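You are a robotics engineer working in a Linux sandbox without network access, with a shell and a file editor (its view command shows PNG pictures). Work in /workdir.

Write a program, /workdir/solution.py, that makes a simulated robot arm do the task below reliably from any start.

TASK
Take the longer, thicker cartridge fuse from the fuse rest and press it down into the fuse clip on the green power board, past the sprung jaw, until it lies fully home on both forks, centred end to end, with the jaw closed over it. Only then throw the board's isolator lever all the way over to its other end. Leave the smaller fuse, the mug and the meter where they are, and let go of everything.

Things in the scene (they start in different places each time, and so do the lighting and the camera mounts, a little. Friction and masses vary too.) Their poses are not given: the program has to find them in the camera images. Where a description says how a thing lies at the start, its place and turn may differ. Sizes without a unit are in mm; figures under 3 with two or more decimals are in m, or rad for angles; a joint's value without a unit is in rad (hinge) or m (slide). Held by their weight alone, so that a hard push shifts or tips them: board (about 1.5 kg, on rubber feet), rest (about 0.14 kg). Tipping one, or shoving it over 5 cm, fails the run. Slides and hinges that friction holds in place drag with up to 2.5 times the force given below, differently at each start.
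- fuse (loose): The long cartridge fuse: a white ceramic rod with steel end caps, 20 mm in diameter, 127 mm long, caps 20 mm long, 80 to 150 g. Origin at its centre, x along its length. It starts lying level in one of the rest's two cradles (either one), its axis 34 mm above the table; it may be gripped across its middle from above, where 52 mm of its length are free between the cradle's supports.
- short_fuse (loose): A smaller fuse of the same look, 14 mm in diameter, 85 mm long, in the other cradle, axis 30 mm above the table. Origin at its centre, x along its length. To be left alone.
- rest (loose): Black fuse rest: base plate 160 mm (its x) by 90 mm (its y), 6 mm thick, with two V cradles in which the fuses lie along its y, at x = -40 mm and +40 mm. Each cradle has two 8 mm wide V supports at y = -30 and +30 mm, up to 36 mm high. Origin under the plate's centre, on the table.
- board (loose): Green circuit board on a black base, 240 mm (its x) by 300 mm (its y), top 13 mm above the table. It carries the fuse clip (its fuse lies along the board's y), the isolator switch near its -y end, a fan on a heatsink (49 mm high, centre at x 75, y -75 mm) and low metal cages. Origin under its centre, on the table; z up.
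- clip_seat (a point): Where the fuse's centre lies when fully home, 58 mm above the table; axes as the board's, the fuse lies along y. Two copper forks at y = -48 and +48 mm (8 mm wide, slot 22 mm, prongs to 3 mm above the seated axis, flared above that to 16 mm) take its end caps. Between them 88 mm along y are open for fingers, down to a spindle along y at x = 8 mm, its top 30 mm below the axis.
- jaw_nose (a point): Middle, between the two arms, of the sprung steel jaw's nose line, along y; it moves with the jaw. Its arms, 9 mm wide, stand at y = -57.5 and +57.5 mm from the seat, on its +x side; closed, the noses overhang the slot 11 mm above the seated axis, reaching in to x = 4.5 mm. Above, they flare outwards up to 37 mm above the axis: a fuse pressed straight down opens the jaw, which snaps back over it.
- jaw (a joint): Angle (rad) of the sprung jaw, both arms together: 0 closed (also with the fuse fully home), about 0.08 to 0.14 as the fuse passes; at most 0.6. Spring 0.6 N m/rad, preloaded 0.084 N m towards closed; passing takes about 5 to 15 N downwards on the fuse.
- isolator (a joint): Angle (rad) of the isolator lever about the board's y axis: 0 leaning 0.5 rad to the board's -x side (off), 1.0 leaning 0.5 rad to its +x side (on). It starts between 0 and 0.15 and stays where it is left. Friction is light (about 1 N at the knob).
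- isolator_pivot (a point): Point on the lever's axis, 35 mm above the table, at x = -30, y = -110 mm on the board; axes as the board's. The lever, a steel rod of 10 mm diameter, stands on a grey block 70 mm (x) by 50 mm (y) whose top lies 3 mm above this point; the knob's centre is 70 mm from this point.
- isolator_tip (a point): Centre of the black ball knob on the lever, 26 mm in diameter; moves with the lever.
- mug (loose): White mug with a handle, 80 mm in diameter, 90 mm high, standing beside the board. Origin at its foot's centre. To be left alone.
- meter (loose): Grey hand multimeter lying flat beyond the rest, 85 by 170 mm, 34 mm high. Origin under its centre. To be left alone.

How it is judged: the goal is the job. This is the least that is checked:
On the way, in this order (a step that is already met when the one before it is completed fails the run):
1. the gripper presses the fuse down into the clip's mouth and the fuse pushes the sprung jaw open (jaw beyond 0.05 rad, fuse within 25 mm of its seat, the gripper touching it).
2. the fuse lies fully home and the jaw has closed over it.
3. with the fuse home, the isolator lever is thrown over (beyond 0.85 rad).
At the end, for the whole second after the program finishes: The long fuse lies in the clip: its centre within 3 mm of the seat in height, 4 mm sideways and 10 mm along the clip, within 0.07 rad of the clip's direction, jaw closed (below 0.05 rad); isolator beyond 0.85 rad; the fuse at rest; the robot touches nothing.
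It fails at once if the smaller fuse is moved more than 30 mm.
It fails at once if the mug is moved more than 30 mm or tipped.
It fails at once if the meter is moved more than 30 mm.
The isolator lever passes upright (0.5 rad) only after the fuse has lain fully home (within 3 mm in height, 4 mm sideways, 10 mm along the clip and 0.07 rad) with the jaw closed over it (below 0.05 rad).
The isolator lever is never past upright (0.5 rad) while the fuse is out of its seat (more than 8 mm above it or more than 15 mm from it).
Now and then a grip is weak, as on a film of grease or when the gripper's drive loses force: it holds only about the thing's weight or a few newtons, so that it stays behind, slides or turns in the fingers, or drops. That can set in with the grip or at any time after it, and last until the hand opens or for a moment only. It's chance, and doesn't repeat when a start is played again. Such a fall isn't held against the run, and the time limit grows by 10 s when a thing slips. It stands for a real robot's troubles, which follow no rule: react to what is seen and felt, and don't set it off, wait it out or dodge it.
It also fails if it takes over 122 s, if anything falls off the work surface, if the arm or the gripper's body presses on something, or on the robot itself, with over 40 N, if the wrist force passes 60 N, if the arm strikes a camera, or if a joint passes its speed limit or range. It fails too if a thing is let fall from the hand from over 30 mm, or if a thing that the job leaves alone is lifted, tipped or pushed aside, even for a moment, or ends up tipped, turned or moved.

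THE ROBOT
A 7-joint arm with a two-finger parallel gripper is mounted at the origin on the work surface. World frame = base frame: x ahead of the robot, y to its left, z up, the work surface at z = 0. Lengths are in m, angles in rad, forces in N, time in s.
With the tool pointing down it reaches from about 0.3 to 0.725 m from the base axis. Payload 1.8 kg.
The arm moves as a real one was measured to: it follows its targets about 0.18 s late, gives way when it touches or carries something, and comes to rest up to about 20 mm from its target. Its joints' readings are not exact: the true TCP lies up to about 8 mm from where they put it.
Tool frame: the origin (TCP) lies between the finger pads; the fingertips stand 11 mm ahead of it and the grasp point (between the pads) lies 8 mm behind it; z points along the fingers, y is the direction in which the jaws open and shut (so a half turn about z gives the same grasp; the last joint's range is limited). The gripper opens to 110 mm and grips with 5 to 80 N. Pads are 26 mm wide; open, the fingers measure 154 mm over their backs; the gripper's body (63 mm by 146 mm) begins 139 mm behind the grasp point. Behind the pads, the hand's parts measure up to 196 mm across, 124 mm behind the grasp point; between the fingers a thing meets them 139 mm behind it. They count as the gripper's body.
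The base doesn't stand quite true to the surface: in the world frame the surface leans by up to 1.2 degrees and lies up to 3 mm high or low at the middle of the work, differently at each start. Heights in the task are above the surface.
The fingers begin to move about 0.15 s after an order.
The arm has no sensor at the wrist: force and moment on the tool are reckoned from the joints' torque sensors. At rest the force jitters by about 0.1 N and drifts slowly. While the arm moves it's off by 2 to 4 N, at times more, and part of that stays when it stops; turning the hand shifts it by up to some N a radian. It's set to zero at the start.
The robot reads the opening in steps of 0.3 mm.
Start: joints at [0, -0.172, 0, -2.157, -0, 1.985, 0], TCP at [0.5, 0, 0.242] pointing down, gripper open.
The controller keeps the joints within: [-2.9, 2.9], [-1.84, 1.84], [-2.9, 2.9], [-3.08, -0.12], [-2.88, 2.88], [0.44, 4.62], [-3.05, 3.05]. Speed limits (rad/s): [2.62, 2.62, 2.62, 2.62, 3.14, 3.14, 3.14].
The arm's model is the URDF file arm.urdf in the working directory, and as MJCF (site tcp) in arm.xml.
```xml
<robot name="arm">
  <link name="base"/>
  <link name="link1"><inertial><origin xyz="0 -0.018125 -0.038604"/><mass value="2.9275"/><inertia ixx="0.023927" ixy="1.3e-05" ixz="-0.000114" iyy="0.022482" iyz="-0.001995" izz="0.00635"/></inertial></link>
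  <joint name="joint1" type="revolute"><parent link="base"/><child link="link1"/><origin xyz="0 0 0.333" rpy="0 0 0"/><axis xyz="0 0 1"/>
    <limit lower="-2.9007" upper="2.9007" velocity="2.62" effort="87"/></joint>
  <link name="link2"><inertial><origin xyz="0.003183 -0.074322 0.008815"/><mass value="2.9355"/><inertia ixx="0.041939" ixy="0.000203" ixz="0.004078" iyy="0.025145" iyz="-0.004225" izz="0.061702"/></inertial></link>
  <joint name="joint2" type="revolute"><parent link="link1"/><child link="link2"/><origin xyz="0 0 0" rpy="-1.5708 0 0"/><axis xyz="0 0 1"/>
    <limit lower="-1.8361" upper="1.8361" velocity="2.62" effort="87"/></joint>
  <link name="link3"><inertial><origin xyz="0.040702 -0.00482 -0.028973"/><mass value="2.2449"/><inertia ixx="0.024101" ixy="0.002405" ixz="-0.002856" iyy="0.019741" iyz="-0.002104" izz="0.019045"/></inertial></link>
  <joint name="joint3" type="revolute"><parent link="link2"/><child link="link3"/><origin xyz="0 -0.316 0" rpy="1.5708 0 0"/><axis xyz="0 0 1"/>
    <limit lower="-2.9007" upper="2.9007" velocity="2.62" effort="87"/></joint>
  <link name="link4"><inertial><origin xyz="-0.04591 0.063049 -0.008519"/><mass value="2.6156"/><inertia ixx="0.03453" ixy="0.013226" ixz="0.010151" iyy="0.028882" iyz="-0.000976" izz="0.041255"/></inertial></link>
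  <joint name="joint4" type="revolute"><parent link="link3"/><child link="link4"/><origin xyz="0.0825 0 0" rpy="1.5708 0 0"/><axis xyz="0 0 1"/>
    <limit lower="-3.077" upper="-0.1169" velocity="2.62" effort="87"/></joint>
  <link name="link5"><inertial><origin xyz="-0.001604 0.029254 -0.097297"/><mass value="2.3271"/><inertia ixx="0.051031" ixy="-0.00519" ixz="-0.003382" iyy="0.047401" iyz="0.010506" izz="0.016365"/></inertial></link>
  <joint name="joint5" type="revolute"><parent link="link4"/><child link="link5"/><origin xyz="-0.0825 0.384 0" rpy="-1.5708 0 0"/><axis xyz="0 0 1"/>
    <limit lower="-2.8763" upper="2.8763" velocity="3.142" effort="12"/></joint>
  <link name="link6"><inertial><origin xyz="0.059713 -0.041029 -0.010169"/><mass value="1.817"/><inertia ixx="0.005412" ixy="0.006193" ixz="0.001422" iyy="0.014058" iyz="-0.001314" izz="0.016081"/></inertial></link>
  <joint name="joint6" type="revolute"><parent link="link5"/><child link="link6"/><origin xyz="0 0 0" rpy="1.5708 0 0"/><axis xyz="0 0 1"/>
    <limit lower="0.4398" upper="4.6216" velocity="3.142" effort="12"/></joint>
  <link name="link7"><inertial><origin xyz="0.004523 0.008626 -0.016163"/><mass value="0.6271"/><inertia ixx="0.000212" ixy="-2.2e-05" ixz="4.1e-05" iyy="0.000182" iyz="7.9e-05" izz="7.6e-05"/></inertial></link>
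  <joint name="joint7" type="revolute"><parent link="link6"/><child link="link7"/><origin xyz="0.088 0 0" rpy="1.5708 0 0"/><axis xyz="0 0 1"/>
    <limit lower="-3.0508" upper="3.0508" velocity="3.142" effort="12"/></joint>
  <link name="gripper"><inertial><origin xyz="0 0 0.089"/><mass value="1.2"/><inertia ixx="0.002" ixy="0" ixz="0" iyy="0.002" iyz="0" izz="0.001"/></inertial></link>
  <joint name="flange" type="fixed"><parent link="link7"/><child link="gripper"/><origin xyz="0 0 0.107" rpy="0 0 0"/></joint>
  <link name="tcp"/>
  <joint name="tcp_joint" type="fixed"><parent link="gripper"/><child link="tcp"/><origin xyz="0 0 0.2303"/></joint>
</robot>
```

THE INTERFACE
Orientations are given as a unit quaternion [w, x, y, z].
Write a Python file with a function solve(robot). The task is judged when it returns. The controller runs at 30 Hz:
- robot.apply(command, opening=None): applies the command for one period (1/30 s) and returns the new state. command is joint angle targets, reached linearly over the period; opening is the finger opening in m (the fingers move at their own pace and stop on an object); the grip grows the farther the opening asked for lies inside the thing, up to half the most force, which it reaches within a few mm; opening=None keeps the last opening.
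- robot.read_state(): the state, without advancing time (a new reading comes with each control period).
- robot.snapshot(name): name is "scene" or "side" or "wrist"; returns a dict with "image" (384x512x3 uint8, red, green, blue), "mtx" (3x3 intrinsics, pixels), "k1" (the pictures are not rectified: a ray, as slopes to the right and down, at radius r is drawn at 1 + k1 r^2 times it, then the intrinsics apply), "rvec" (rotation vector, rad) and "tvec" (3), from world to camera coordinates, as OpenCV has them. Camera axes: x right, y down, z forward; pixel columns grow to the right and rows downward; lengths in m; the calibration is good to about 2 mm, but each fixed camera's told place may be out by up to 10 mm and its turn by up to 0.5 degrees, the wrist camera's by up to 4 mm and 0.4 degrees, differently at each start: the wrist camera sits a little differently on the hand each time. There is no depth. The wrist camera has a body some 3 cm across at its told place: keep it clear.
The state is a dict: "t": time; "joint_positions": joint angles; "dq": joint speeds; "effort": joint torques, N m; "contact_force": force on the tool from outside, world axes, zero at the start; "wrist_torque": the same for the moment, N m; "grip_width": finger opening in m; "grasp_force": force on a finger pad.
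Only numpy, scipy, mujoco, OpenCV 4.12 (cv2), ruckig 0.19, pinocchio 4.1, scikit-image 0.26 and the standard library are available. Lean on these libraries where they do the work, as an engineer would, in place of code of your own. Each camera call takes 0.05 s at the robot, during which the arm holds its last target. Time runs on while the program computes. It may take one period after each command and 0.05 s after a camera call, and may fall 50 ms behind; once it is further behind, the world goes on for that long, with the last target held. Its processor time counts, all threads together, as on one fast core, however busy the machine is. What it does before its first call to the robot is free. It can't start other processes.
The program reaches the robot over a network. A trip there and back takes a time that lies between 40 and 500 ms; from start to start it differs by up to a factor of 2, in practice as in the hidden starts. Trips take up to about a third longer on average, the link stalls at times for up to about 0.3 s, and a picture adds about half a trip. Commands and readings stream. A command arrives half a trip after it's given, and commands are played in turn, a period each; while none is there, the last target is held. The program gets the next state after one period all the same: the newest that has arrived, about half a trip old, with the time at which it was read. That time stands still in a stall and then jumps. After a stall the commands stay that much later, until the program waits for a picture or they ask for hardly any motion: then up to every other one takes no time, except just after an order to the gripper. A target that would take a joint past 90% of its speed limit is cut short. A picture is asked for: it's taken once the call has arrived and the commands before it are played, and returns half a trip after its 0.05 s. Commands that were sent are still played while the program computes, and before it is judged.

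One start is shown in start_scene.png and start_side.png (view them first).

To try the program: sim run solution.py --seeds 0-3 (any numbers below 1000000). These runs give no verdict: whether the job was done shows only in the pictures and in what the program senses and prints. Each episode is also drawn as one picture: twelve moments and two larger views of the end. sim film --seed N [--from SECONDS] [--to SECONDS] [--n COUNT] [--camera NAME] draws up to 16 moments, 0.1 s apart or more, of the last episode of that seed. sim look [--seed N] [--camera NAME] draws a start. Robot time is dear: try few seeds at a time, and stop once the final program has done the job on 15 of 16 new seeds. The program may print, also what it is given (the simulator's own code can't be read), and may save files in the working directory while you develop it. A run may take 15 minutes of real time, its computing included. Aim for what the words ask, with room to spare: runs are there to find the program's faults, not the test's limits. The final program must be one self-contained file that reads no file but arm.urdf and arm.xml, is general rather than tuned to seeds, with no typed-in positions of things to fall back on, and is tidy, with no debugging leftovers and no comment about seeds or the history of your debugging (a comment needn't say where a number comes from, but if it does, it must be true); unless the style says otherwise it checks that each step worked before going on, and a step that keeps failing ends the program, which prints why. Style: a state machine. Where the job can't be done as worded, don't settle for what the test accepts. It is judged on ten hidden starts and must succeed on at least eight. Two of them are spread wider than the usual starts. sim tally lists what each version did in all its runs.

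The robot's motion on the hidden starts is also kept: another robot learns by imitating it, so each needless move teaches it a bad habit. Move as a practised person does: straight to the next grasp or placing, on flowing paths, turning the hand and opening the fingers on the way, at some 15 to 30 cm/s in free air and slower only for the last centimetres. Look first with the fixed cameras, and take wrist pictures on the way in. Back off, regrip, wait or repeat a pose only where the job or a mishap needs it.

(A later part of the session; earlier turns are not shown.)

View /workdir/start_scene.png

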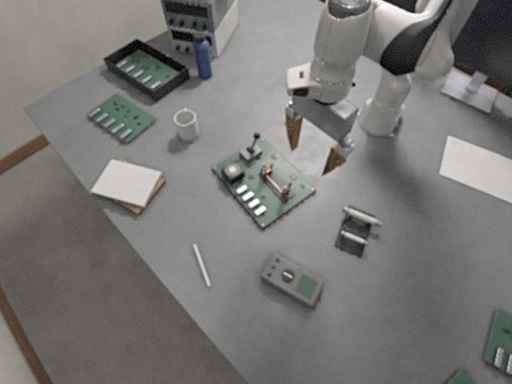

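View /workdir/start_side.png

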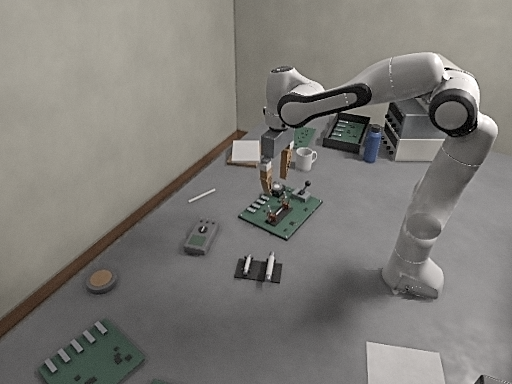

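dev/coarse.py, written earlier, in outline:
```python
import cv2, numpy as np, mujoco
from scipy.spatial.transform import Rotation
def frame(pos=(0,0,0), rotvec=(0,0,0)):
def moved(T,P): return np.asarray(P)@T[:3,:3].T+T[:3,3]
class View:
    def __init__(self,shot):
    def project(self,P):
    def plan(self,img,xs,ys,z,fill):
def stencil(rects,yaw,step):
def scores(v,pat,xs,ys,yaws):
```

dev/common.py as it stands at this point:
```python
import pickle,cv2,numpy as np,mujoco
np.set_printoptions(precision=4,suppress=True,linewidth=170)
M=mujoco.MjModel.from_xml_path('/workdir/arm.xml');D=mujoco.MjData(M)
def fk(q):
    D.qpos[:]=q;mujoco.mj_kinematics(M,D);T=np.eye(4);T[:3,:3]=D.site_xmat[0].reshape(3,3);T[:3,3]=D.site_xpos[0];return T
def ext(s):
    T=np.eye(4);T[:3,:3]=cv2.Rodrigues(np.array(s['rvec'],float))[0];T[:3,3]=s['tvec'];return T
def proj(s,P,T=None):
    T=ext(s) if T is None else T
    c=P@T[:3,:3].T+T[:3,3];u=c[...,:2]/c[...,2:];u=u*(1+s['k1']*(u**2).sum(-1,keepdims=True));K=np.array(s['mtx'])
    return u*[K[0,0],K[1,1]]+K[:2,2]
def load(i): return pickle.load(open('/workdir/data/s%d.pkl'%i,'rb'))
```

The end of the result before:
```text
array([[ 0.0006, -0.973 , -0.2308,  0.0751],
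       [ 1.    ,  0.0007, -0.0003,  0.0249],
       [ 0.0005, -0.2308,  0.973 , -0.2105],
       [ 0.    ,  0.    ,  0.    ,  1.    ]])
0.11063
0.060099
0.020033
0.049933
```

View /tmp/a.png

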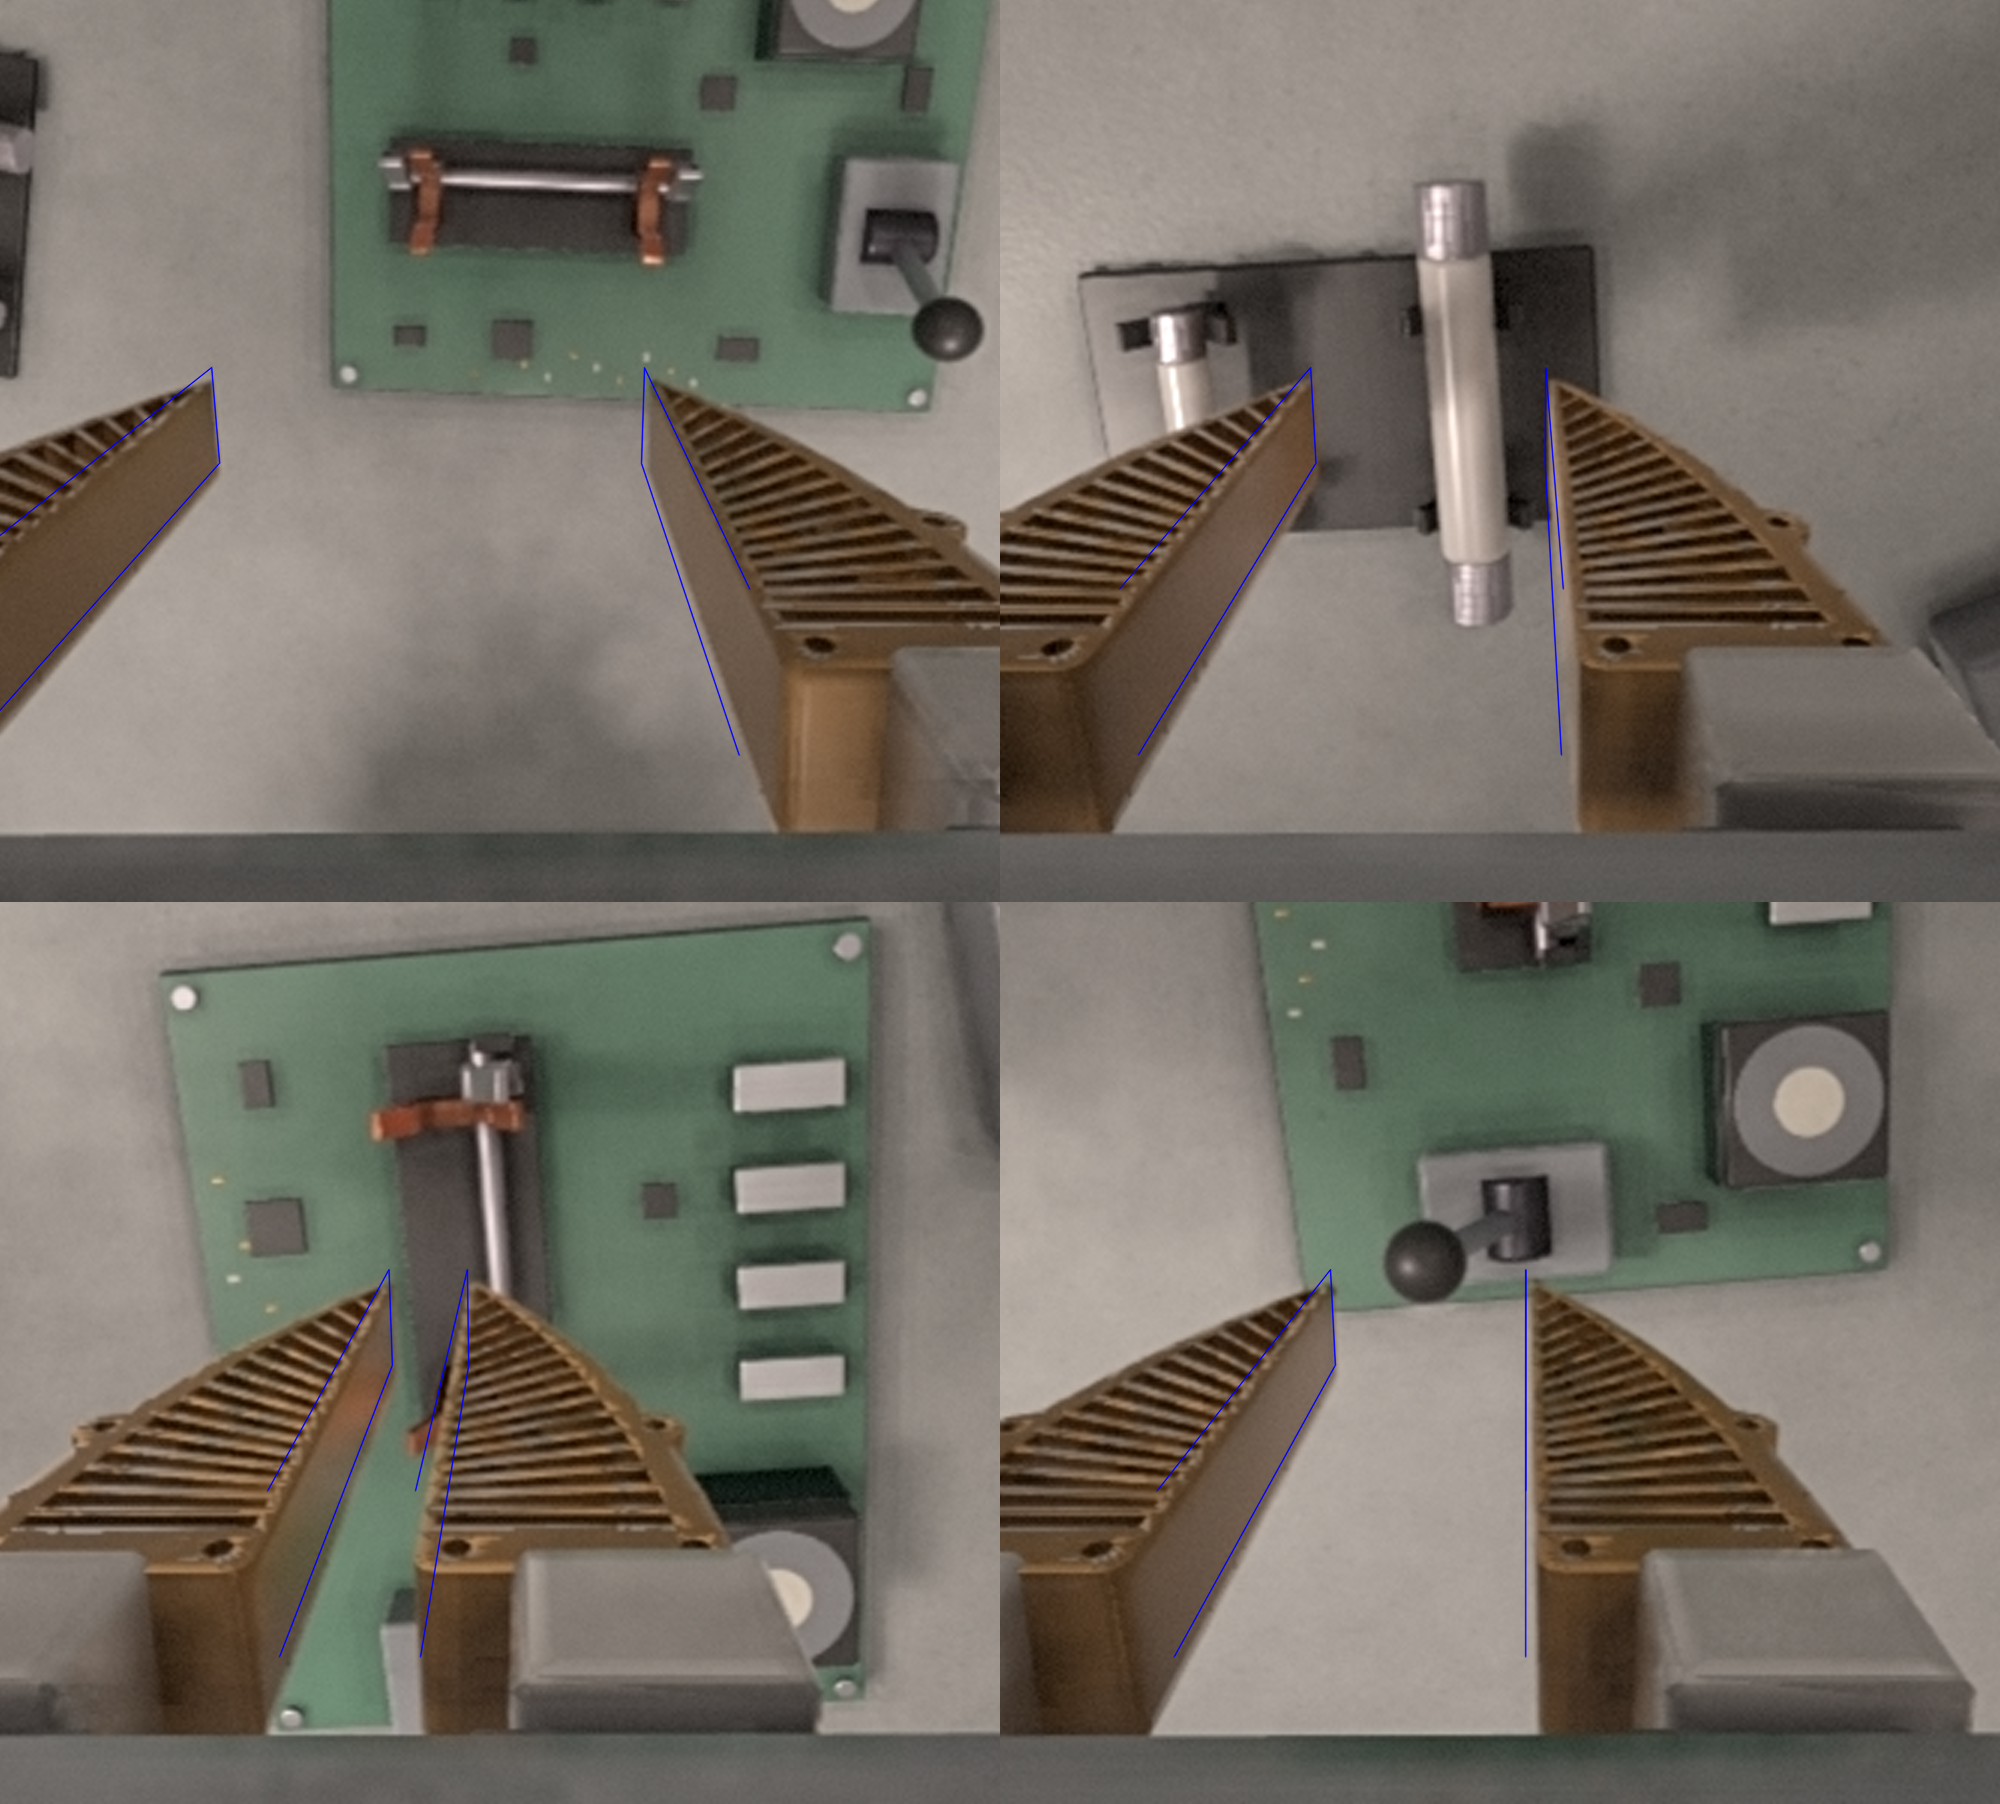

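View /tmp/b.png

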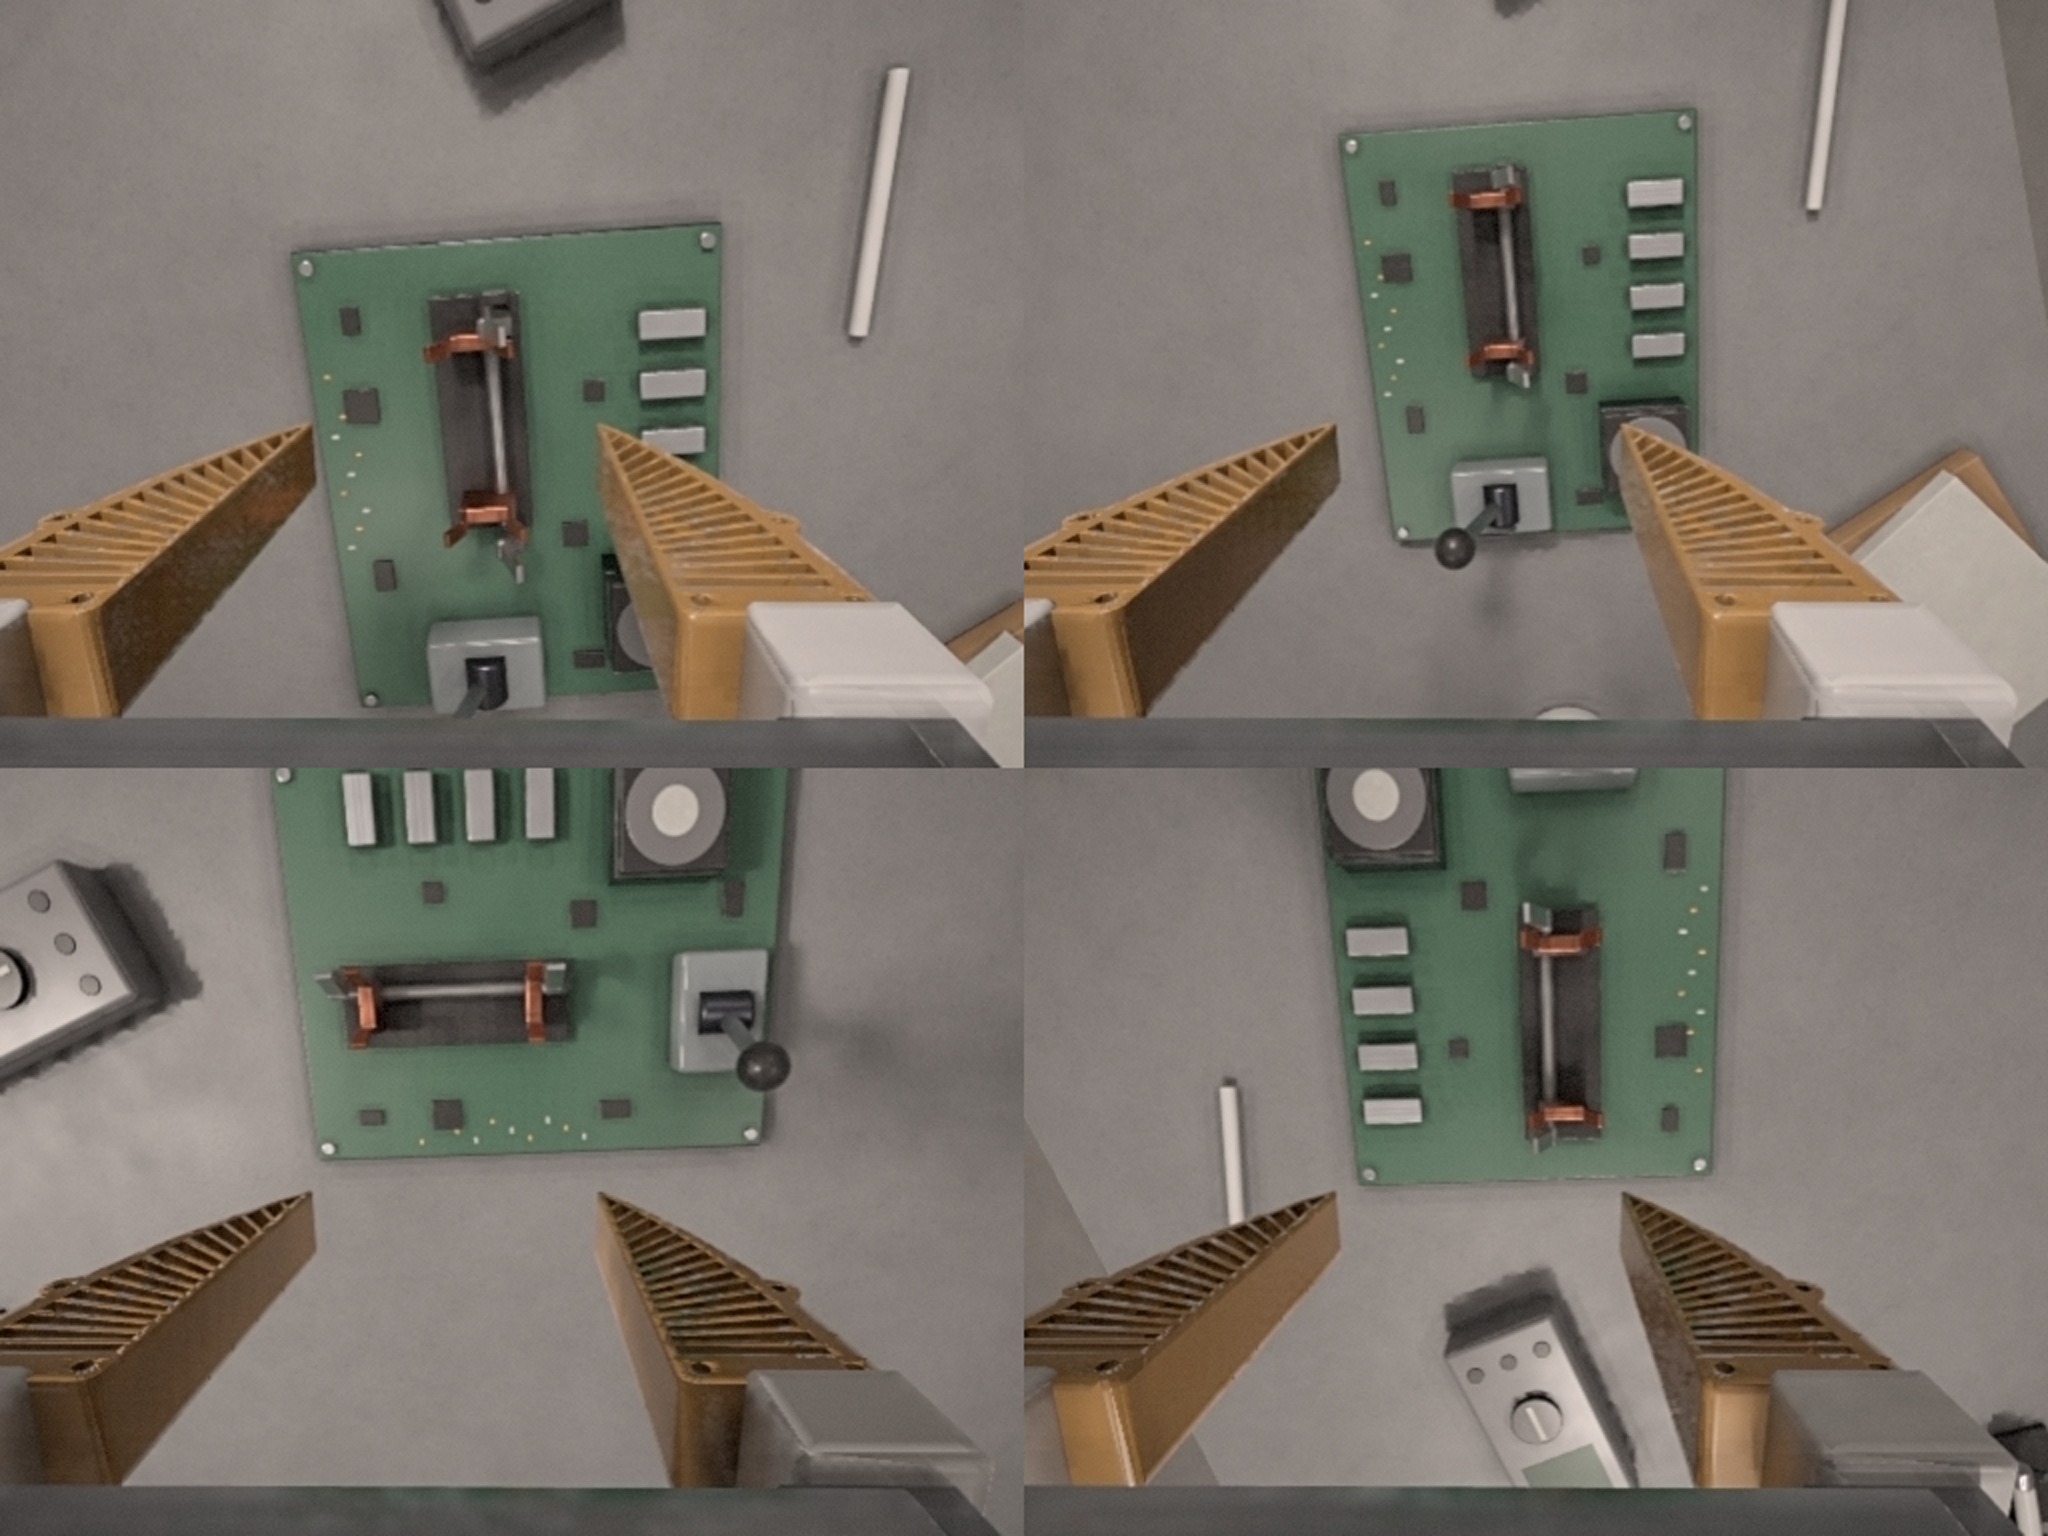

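```bash
cd /workdir/dev; cat > edge.py <<'E'
import cv2, numpy as np
from coarse import frame, moved
class View:
    def __init__(self,shot):
        self.shot=shot
        self.K=np.array(shot['mtx'],float); self.k1=float(shot['k1']); self.T=frame(shot['tvec'],shot['rvec'])
        rgb=shot['image'].astype(np.float32); rgb/=np.median(rgb[::6,::6].reshape(-1,3),axis=0)
        r,g,b=cv2.split(cv2.GaussianBlur(rgb,(0,0),.7)); self.light=(r+g+b)/3
        self.green=g-(r+b)/2; self.ngreen=self.green/(self.light+.3); self.orange=(r-b)/(self.light+.3)
        self.hidden=np.zeros(r.shape,np.uint8)
    def pix(self,c):
        u=c[...,:2]/c[...,2:]; u=u*(1+self.k1*np.minimum((u*u).sum(-1,keepdims=True),3))
        return u*self.K[[0,1],[0,1]]+self.K[:2,2]
def search(v,ch,Tc,P,tan,down,reach,floor):
    u=v.pix(moved(Tc,P)); n=(v.pix(moved(Tc,P+1e-4*tan))-u)[:,::-1]*[1,-1]; n/=np.linalg.norm(n,axis=1,keepdims=True)
    n*=np.sign((n*(v.pix(moved(Tc,P+1e-4*down))-u)).sum(1,keepdims=True))
    o=np.arange(-reach-1.5,reach+1.6,.5); S=(u[:,None]+o[:,None]*n[:,None]).astype(np.float32)
    pr=cv2.remap(ch,S,None,cv2.INTER_CUBIC); g=pr[:,:-4]-pr[:,4:]; k=(g*np.exp(-.3*(o[2:-2]/reach)**2))[:,1:-1].argmax(1)+1; i=np.arange(len(P))
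    a,b,c=g[i,k-1],g[i,k],g[i,k+1]; off=o[k+2]+.5*np.clip(.5*(a-c)/np.minimum(a-2*b+c,-1e-6),-1,1)
    ok=(b>floor)&(abs(off)<reach)&~cv2.remap(v.hidden,S,None,cv2.INTER_NEAREST,borderValue=1)[:,len(o)//2-4:len(o)//2+5].any(1)
    return u+off[:,None]*n,n,ok,b
E
cat > bundle.py <<'E'
from common import *
from edge import *
import coarse,glob,sys
from scipy.optimize import least_squares
from scipy.sparse import lil_matrix
CH=sys.argv[1]
runs=[]
for i in range(8):
    d=load(i);runs.append(dict(fixed=[d['scene'],d['side']],w=[(d['wrist'],d['s'])]))
for f,i in (('p1_4978',3),('p1_4458',4),('p1_5201',5),('p1_4733',6),('p2_4996',2)):
    S=pickle.load(open('../data/%s.pkl'%f,'rb'))['shots'];runs[i]['w']+=[(S[k][2],S[k][3]) for k in ((6,7,8) if f[1]=='1' else (5,6,7,8,9))]
B=np.array([[0,0,120,150,13],[45,60,6,6,15],[30,-30,8,8,15],[35,-120,10,6,15],[-90,110,5,7,15],[-90,60,10,10,15],[-90,-50,6,10,15],[-20,50,25,70,19],[75,-75,32,32,49],[-30,-110,35,25,38]]+[[90,y,18,8,23] for y in (100,65,30,-5)])*1e-3
def edges(B,eye,B0):
    P=[];Tn=[];Dn=[];I=[]
    for i,(b,b0) in enumerate(zip(B,B0)):
        for n in np.array([[1,0],[-1,0],[0,1],[0,-1]]):
            t=n[::-1];L=abs(t)@b0[2:4];s=np.linspace(-1,1,int(L/.003)+3)[1:-1,None]*(L-.001)
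            z=.013 if n@(eye[:2]-b0[:2])>abs(n)@b0[2:4] and not(CH=='mix' and i>9) else b[4]
            P.append(np.c_[b[:2]+n*b[2:4]+s*t,0*s+z]);Tn+=[[*t,0]]*len(s);Dn+=[[*(n if i==0 or(CH=='mix' and i>9) else -n),0]]*len(s);I+=[i]*len(s)
    return np.vstack(P),np.array(Tn),np.array(Dn),np.array(I)
def meas(v,T,B,r):
    eye=np.linalg.inv(T)[:3,3];P,t,dn,I=edges(B,eye,B);u,n,ok,_=search(v,getattr(v,'ngreen' if CH=='mix' else CH),T,P,t,dn,r,.025)
    if CH=='mix':
        u2,n2,ok2,_=search(v,v.light,T,P,t,dn,r,.06);k=(I>9)|((I>0)&(I<8));u[k]=u2[k];ok[k]=ok2[k]
    return eye,P,u,n,ok,I
Tm=np.linalg.inv(ext(load(0)['wrist'])@fk(load(0)['s']['joint_positions']));views=[]
import os
if not os.path.exists('coarse.pkl'):pickle.dump([coarse.find([coarse.View(s) for s in r['fixed']],coarse.BOARD)[0] for r in runs],open('coarse.pkl','wb'))
C=pickle.load(open('coarse.pkl','rb'))
for ri,r in enumerate(runs):
    b=C[ri].mean(0)
    for s,st in r['w']:
        v=View(s);m=cv2.dilate(cv2.morphologyEx((v.orange>.2).astype('u1'),cv2.MORPH_OPEN,np.ones((2,2))),np.ones((5,5)));m[:200]=0;m[285:]=1;v.hidden=m
        cv=coarse.View(s);xs=b[0]+np.arange(-.2,.2,.003);ys=b[1]+np.arange(-.2,.2,.003);ya=b[2]+np.radians(np.arange(-2,8,1.5));sc=coarse.scores(cv,coarse.BOARD,xs,ys,ya)
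        k,j,i=np.unravel_index(sc.argmax(),sc.shape);T=v.T@frame([xs[i],ys[j],0],[0,0,ya[k]])
        for rr in (14,9,5,3,2):
            eye,P,u,n,ok,I=meas(v,T,B,rr);f=lambda p:np.r_[((v.pix(moved(T@frame(p[:3],p[3:]),P))-u)*n).sum(1)[ok],p/[.02,.02,.005,.01,.01,.1]]
            p=least_squares(f,np.zeros(6),loss='cauchy',f_scale=rr/5).x;T=T@frame(p[:3],p[3:])
        views.append([ri,v,T,st])
for it in range(2):
    Ms=[meas(v,T,B,2) for _,v,T,_ in views]
    def f(x):
        Bn=B.copy();Bn[1:]+=x[:B[1:].size].reshape(-1,5);R=[]
        for (_,v,T,_),(eye,P,u,n,ok,I),p in zip(views,Ms,x[B[1:].size:].reshape(-1,6)):R.append(((v.pix(moved(T@frame(p[:3],p[3:]),edges(Bn,eye,B)[0]))-u)*n).sum(1)[ok])
        return np.r_[np.concatenate(R),x[:B[1:].size]/.003]
    nb=B[1:].size;N=sum(m[4].sum() for m in Ms);Sp=lil_matrix((N+nb,nb+6*len(views)));a=0
    for k,m in enumerate(Ms):
        for i in m[5][m[4]]:
            Sp[a,nb+6*k:nb+6*k+6]=1
            if i:Sp[a,5*i-5:5*i]=1
            a+=1
    for i in range(nb):Sp[N+i,i]=1
    s=least_squares(f,np.zeros(Sp.shape[1]),jac_sparsity=Sp,loss='cauchy',f_scale=.4,x_scale='jac',max_nfev=15)
    B[1:]+=s.x[:nb].reshape(-1,5)
    for vw,p in zip(views,s.x[nb:].reshape(-1,6)):vw[2]=vw[2]@frame(p[:3],p[3:])
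print(np.round(B*1e3,1),np.median(abs(s.fun)),N)
for (ri,v,T,st),m in zip(views,Ms):
    W=np.linalg.inv(v.T)@T;print(ri,m[4].sum(),W[:3,3]*1e3,cv2.Rodrigues(W[:3,:3])[0].ravel()*1e3,C[ri].mean(0)[:3]*1e3)
pickle.dump([(ri,v.shot,T,st) for ri,v,T,st in views],open('views_%s.pkl'%CH,'wb'))
E
export OMP_NUM_THREADS=1 OPENBLAS_NUM_THREADS=1; python bundle.py green >/tmp/o1; python bundle.py ngreen >/tmp/o2 & python bundle.py mix > /tmp/o3; wait; head -14 /tmp/o1; head -14 /tmp/o2; cat /tmp/o3
```

```text
[[   0.     0.   120.   150.    13. ]
 [  45.9   60.6    6.1    6.1   15.4]
 [  30.7  -30.8    8.     8.1   14.4]
 [  35.3 -121.8    9.8    5.9   15.7]
 [ -91.1  111.2    4.7    8.    17.2]
 [ -91.1   60.6    9.7    9.8   17.6]
 [ -91.3  -50.8    5.9    9.9   16.3]
 [ -20.    50.7   25.5   71.    18.9]
 [  76.1  -76.4   30.1   30.5   45.9]
 [ -30.4 -111.4   35.3   24.2   37.3]
 [  90.5   98.    18.4    8.3   26.1]
 [  90.9   63.4   18.1    8.2   25.1]
 [  91.1   29.    18.     8.1   25.1]
 [  91.1   -5.5   17.9    8.    24.8]] 0.2282091077683129 7854
[[   0.     0.   120.   150.    13. ]
 [  46.1   60.6    5.1    5.    13.6]
 [  30.8  -30.7    6.9    6.9   12.8]
 [  35.8 -121.3    8.9    4.7   14.8]
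 [ -90.8  111.     3.8    6.5   15.6]
 [ -90.7   60.8    8.7    9.    15.6]
 [ -90.8  -50.7    4.7    8.9   15.4]
 [ -19.8   50.7   24.7   69.9   17.4]
 [  75.5  -76.1   30.    30.3   45.4]
 [ -30.1 -111.3   35.6   24.7   37.5]
 [  90.4   98.2   18.1    8.2   24.4]
 [  90.6   63.5   18.     7.8   24.5]
 [  90.5   29.1   17.9    7.4   25.2]
 [  90.9   -5.3   18.     8.    23. ]] 0.2682280496759763 7744
[[   0.     0.   120.   150.    13. ]
 [  46.    60.3    6.1    6.1   17.1]
 [  30.7  -30.4    8.     8.2   16.4]
 [  35.6 -120.8   10.1    6.    17.1]
 [ -90.4  110.3    5.2    8.2   17. ]
 [ -90.2   60.1    9.9    9.9   18.8]
 [ -90.5  -50.6    6.2   10.1   17.3]
 [ -19.8   50.3   25.5   70.5   19.6]
 [  75.3  -75.7   29.8   30.3   46.1]
 [ -30.1 -111.    35.6   24.5   38.1]
 [  89.4   97.9   18.     7.5   24.8]
 [  89.3   63.7   18.     7.5   25. ]
 [  89.4   29.4   18.     7.5   24.7]
 [  89.4   -5.    18.     7.5   24.5]] 0.19187778365487243 7813
0 377 [ 494.5868 -131.7156    3.5719] [   1.7905  -25.7709 -287.3304] [ 477.     -114.     -349.0659]
1 421 [ 570.1966 -215.8324    4.5979] [ -9.4148   6.6993 363.4333] [ 559.     -208.      322.8859]
2 291 [ 643.7084 -143.1188   -0.4157] [ -12.0785   -5.8772 -238.9137] [ 642.5   -121.5   -296.706]
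2 253 [ 643.4604 -150.6065   -2.1923] [ -14.143   -14.5698 -235.3376] [ 642.5   -121.5   -296.706]
2 397 [ 638.4667 -152.0697   -4.0838] [ -13.9914  -11.3754 -240.8826] [ 642.5   -121.5   -296.706]
2 377 [ 638.5957 -142.136    -2.1755] [ -12.2851  -10.0384 -237.4672] [ 642.5   -121.5   -296.706]
2 346 [ 645.5274 -144.5458   -1.6381] [  -9.3119  -11.8178 -241.3397] [ 642.5   -121.5   -296.706]
2 153 [ 646.8566 -155.8434   -1.5293] [  -4.1522  -15.8041 -241.9866] [ 642.5   -121.5   -296.706]
3 425 [587.3695 -79.746   -1.3755] [ -9.9273 -20.7103 106.3333] [585.     -79.5     52.3599]
3 264 [586.8283 -82.9812  -1.5994] [ -9.9673 -28.3497 108.0219] [585.     -79.5     52.3599]
3 258 [587.1373 -81.3105  -1.5543] [-10.3959 -28.7223 108.9067] [585.     -79.5     52.3599]
3 300 [576.2069 -81.1799  -4.7372] [-23.7755  -8.4063 110.5995] [585.     -79.5     52.3599]
4 333 [ 604.1934 -223.2079    4.8732] [ -13.2994   20.5742 -252.2546] [ 584.    -215.5   -270.526]
4 250 [ 593.0741 -226.1182   -0.0566] [ -19.6457  -11.7681 -241.5595] [ 584.    -215.5   -270.526]
4 245 [ 593.4526 -224.9713    0.1526] [ -20.1914   -8.067  -240.8945] [ 584.    -215.5   -270.526]
4 294 [ 583.0842 -221.9005   -3.4272] [ -31.6438   15.4612 -238.616 ] [ 584.    -215.5   -270.526]
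5 422 [ 598.8612 -143.7278   -1.7278] [  -3.7414   -0.8667 -105.6367] [ 587.     -134.     -174.5329]
5 267 [ 593.9753 -142.1212   -4.469 ] [   4.8703  -19.0029 -101.0712] [ 587.     -134.     -174.5329]
5 251 [ 594.3608 -141.3634   -4.7526] [  5.21   -16.6891 -98.3131] [ 587.     -134.     -174.5329]
5 301 [ 584.192  -138.8587   -7.0109] [-10.2097   4.2012 -99.618 ] [ 587.     -134.     -174.5329]
6 410 [556.0724 -82.3617   5.1288] [ -9.7175   1.7629 -38.2357] [555.     -83.     -95.9931]
6 259 [557.0216 -83.3212   5.2315] [ -5.1172  -1.834  -36.1525] [555.     -83.     -95.9931]
6 247 [557.2807 -81.7671   5.1069] [ -5.4168  -3.6671 -35.1497] [555.     -83.     -95.9931]
6 314 [546.2935 -80.5233   1.5792] [-20.0952  20.2037 -33.3853] [555.     -83.     -95.9931]
7 358 [ 468.6427 -196.8017    3.4363] [   8.2536  -23.6535 -139.3997] [ 456.     -181.5    -200.7129]
```

```bash
cd /workdir/dev; python -c "
from common import *
V=pickle.load(open('views_mix.pkl','rb'))
B=np.array([[0,0,120,150,13],[46,60,6,6,17],[30,-30,8,8,17],[35,-121,10,6,17],[-90,110,5,7,17],[-90,60,10,10,17],[-90,-50,6,10,17],[-20,50,25,70,19],[75,-75,30,30,46],[-30,-111,35,25,38]]+[[89.4,y,18,7.5,25] for y in (98,63.7,29.4,-5)])*1e-3
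out=[]
for k in (11,15):
  ri,s,T,st=V[k];Tp=ext(s)@np.linalg.inv(ext(V[k-1][1]))@V[k-1][2];im=cv2.resize(s['image'][...,::-1],None,fx=3.5,fy=3.5,interpolation=2)
  for TT,c in((T,(255,0,0)),(Tp,(0,0,255))):
    for b in B:
      P=np.array([[b[0]+i*b[2],b[1]+j*b[3],b[4]] for i,j in((1,1),(1,-1),(-1,-1),(-1,1))]);cv2.polylines(im,[(((proj(s,P,TT)+.5)*3.5-.5)*16).astype('i4')],1,c,1,16,4)
  out.append(im[:900,500:1450])
cv2.imwrite('/tmp/a.png',np.hstack(out))
for ri,s,T,st in V:print(ri,st['joint_positions'])
"
```

View /tmp/a.png

```text
0 [-0.     -0.1675  0.     -2.1562  0.      1.9854  0.    ]
1 [ 0.     -0.1675  0.     -2.1562  0.      1.9855 -0.    ]
2 [ 0.     -0.1675  0.     -2.1562 -0.      1.9855  0.    ]
2 [-0.1006  0.3197 -0.0047 -1.7923 -0.016   2.123  -1.3596]
2 [-0.2224  0.2454 -0.0048 -1.6737 -0.0154  1.9255 -1.4826]
2 [-0.1367  0.0643  0.0005 -1.9989 -0.0095  2.0391  0.145 ]
2 [-0.0493  0.4454  0.0005 -1.4709 -0.0095  1.9261  1.8015]
2 [-0.002   0.3717  0.0005 -1.5357 -0.0095  1.9161 -1.282 ]
3 [ 0.     -0.1676 -0.     -2.1562  0.      1.9854  0.    ]
3 [-0.0503  0.1219 -0.0043 -2.0405  0.      2.1472 -1.661 ]
3 [-0.0493  0.1424 -0.0009 -2.0959  0.      2.2125 -1.661 ]
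3 [-0.3444  0.0872 -0.0052 -2.0623 -0.      2.1553 -1.9567]
4 [ 0.     -0.1675  0.     -2.1562  0.      1.9855 -0.    ]
4 [-0.268   0.192  -0.0062 -1.9503 -0.      2.1519 -1.5613]
4 [-0.2689  0.2471 -0.0009 -1.9522  0.      2.1741 -1.5613]
4 [-0.5505  0.1693 -0.0033 -1.9547 -0.      2.1209 -1.8378]
5 [ 0.     -0.1675  0.     -2.1562  0.      1.9854 -0.    ]
5 [-0.1347  0.1371 -0.0062 -2.0244 -0.      2.1717 -1.5202]
5 [-0.1353  0.1944 -0.0008 -2.0264 -0.      2.1957 -1.5202]
5 [-0.4286  0.0993 -0.0019 -2.0465  0.      2.1399 -1.8122]
6 [-0.     -0.1675  0.     -2.1562 -0.      1.9855 -0.    ]
6 [-0.0531  0.0566 -0.0062 -2.1183  0.      2.1448 -1.517 ]
6 [-0.0524  0.0802 -0.0012 -2.1784  0.      2.2332 -1.517 ]
6 [-0.3673 -0.0148 -0.0031 -2.1909 -0.      2.1727 -1.8311]
7 [-0.     -0.1676  0.     -2.1562  0.      1.9854 -0.    ]
```

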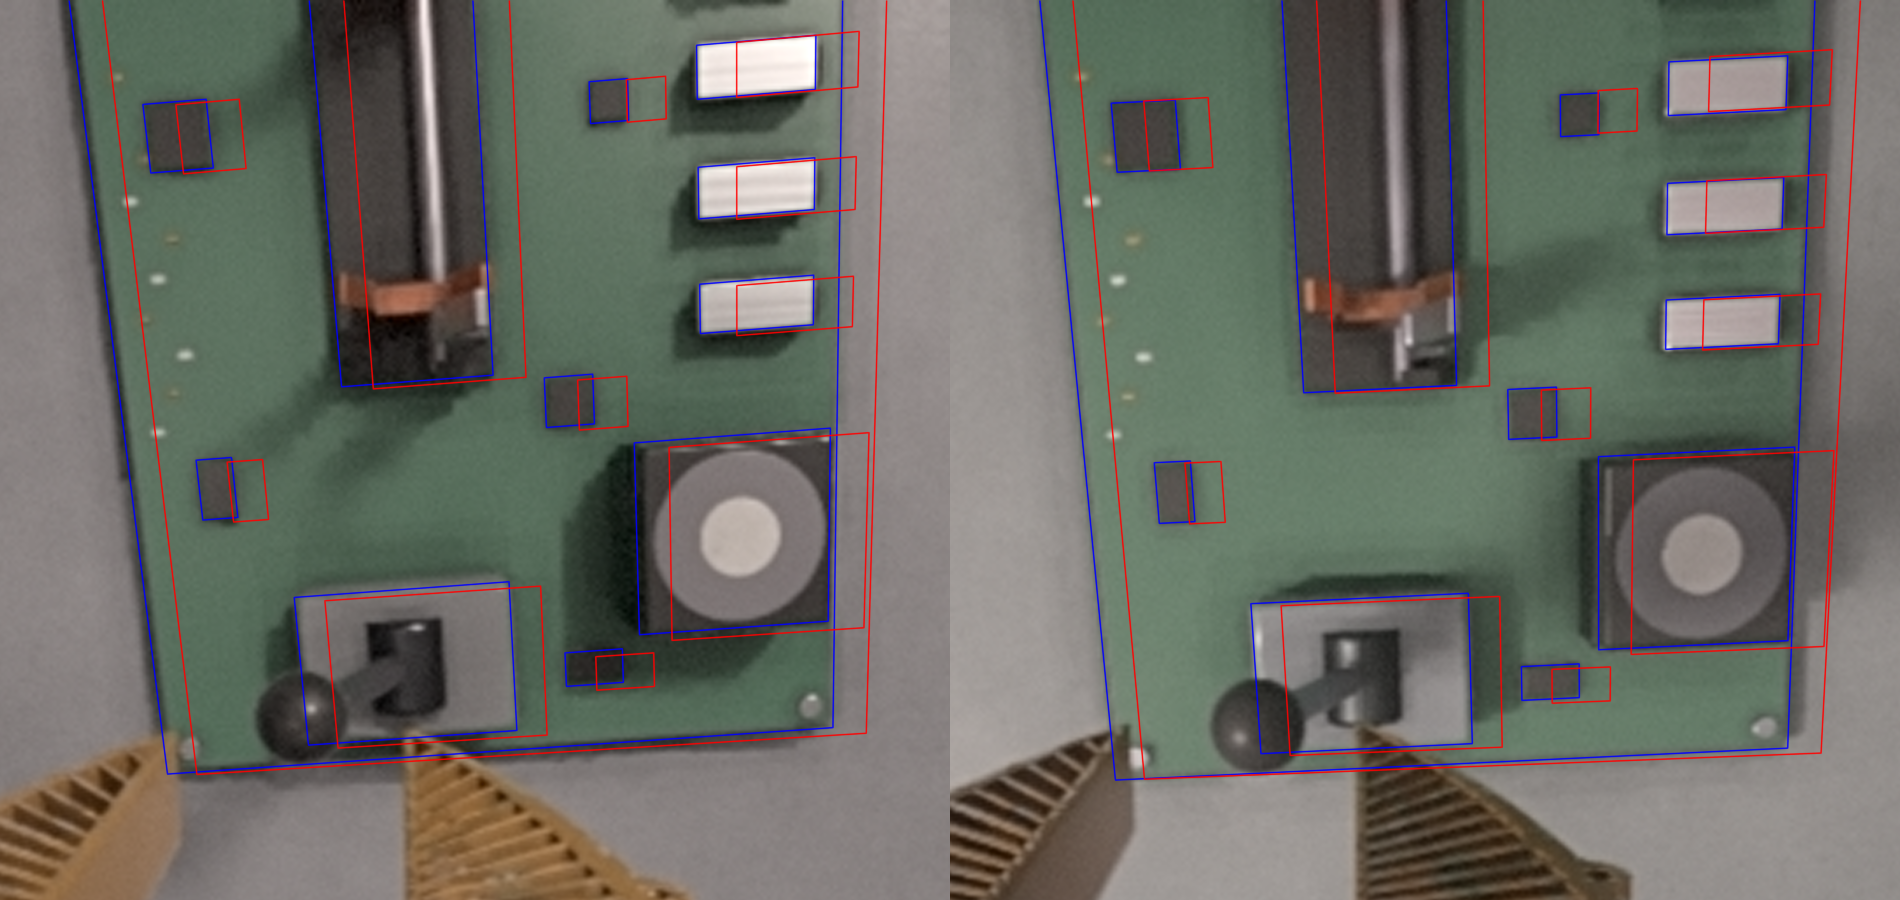

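```bash
cd /workdir/dev; cat > bundle2.py <<'E'
import sys;sys.argv=['','mix']
src=open('bundle.py').read();exec(src[:src.index("for ri,r in enumerate(runs):")])
B=np.array([[0,0,119.3,149.2,13],[45.6,60,6,6,16.5],[30.4,-30.2,8,8,16.5],[35.3,-120,10,6,16.5],[-90,110,5,8,16.5],[-90,60,10,10,16.5],[-90,-50,6,10,16.5],[-20,50,25,70,19],[75,-75,30,30,46],[-30,-110,35,25,38]]+[[89,y,18,7.5,25] for y in (97.3,63.3,29.2,-5)])*1e-3
views=[]
for ri,s,T,st in pickle.load(open('views_mix.pkl','rb')):
    v=View(s);m=cv2.dilate(cv2.morphologyEx((v.orange>.2).astype('u1'),cv2.MORPH_OPEN,np.ones((2,2))),np.ones((5,5)));m[:200]=0;m[285:]=1;v.hidden=m
    views.append((ri,v,T,st,meas(v,T,B,2.5)))
def un(x):
    return x[:4],x[4:11],x[11:17],x[17:17+B.size].reshape(-1,5),x[17+B.size:].reshape(8,19)
B0=[next(np.linalg.inv(v.T)@T for r,v,T,_,_ in views if r==i) for i in range(8)]
def f(x,free=False):
    k,dq,mt,dB,per=un(x);R=[]
    for ri,v,T,st,(eye,P,u,n,ok,I) in views:
        p=per[ri];Tb=frame([*C[ri].mean(0)[:2],0]+p[13:16],p[16:19])@frame(rotvec=[0,0,C[ri].mean(0)[2]])
        Tc=np.linalg.inv(fk(st['joint_positions']+dq+p[:7])@Tm@frame(mt[:3]+p[7:10],mt[3:]+p[10:13]))@Tb
        c=moved(Tc,edges(B+dB,eye,B)[0][ok]);w=c[:,:2]/c[:,2:];w=w*(1+(v.k1+k[3])*(w*w).sum(1,keepdims=True))*(v.K[0,0]+k[0])+v.K[:2,2]+k[1:3]
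        r=((w-u[ok])*n[ok]).sum(1)/.5;R.append(r/(1+r*r)**.35)
    sB=np.full(B.shape,.002);sB[9,:2]=sB[8,:2]=sB[0,[0,1,4]]=.0002
    return np.r_[np.concatenate(R),k/[3,3,3,.03],dq/.03,mt/np.repeat([.002,.01],3),(dB/sB).ravel(),(per/([.002]*7+[.002]*3+[.004]*3+[.005,.005,.002,.01,.01,.015])).ravel()]
n=17+B.size+8*19;x=np.zeros(n);x[10]=.05
s=least_squares(f,x,x_scale='jac',max_nfev=25);k,dq,mt,dB,per=un(s.x)
sd=un(np.sqrt(np.diag(np.linalg.inv(s.jac.T@s.jac))))
print('intr',k,sd[0],'\ndq',dq*1e3,sd[1]*1e3,'\nmount',mt*1e3,sd[2]*1e3);print(np.round((B+dB)*1e3,1));print(np.round(per*1e3,1));print(np.median(abs(s.fun))*.5)
E
export OMP_NUM_THREADS=1 OPENBLAS_NUM_THREADS=1; time python bundle2.py
```

```text
intr [-1.062  -0.2003  1.0864 -0.0071] [0.504  0.3112 0.3085 0.0014] 
dq [ 0.0174 -0.9435 -1.0542 -4.2092 22.9038  1.1923 34.2291] [3.5217 2.7086 2.1297 1.7764 1.0422 1.7956 9.1426] 
mount [-0.5994 -1.2153  1.2496 -3.6415 -0.4149  5.4583] [1.0364 0.8941 1.3638 1.9181 2.7447 8.7477]
[[  -0.     0.   119.4  149.5   12.4]
 [  45.3   59.9    5.9    6.    17.9]
 [  30.2  -30.1    7.9    8.    17.2]
 [  35.3 -120.2   10.     6.    16.9]
 [ -90.1  109.9    5.1    8.1   16.8]
 [ -90.    59.9    9.9    9.9   17.4]
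 [ -90.1  -50.3    6.2   10.1   16.8]
 [ -20.    50.1   25.2   70.1   20.3]
 [  75.2  -74.9   28.5   29.5   46.9]
 [ -30.1 -110.1   35.4   24.5   38.4]
 [  88.2   97.1   17.9    7.5   26.2]
 [  88.1   63.2   17.9    7.5   26.2]
 [  88.1   29.1   17.9    7.5   26.1]
 [  88.1   -4.9   17.9    7.5   26. ]]
[[  0.1   0.7   0.1  -1.1   0.2  -0.7   0.3  -0.7   1.1   1.   -1.8  -0.1   1.5   7.8  -5.    0.7  11.9   0.6  10. ]
 [ -0.   -0.1  -0.    0.    0.2   0.3  -0.1   0.2   0.    0.6   1.5  -0.8  -0.6   1.2   1.    0.6  -4.1  11.5  -7. ]
 [  1.3  -0.    0.6   1.5  -0.4   0.5  -0.9  -0.8  -2.8  -1.2   0.7  -0.3  -3.1  -1.2 -14.6  -0.8   5.   -4.4  12.5]
 [ -0.4  -0.   -0.3  -0.4  -1.7   0.5   0.4  -0.2   0.2  -0.7   1.3   2.6   2.5  -1.5   4.3  -1.1  -1.2 -14.5   1.6]
 [  0.2  -0.6   0.8  -0.2   2.   -0.2   0.1   2.   -0.5  -0.1  -0.7  -1.5  -0.3   8.5  -0.8   0.2  -3.5  12.9 -22.9]
 [ -0.3  -1.   -0.4  -0.3   0.3  -0.4  -0.5  -0.1   1.6  -1.   -2.2  -1.8  -2.5   2.2  -1.6  -2.2  13.1   0.5  22.2]
 [ -0.8   0.7  -0.6   0.9  -0.4   0.5   0.4  -0.5  -1.    2.4   1.8   0.7   2.   -1.4   8.2   2.3   5.5  14.1   4.5]
 [ -0.1   0.3   0.   -0.4  -0.1  -0.4   0.3  -0.4   0.3   0.1  -1.2   1.    1.4   1.6  -2.4   0.1  12.2  -5.2  10.5]]
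0.1730324628239424

real	14m46.168s
user	14m42.988s
sys	0m0.954s
```

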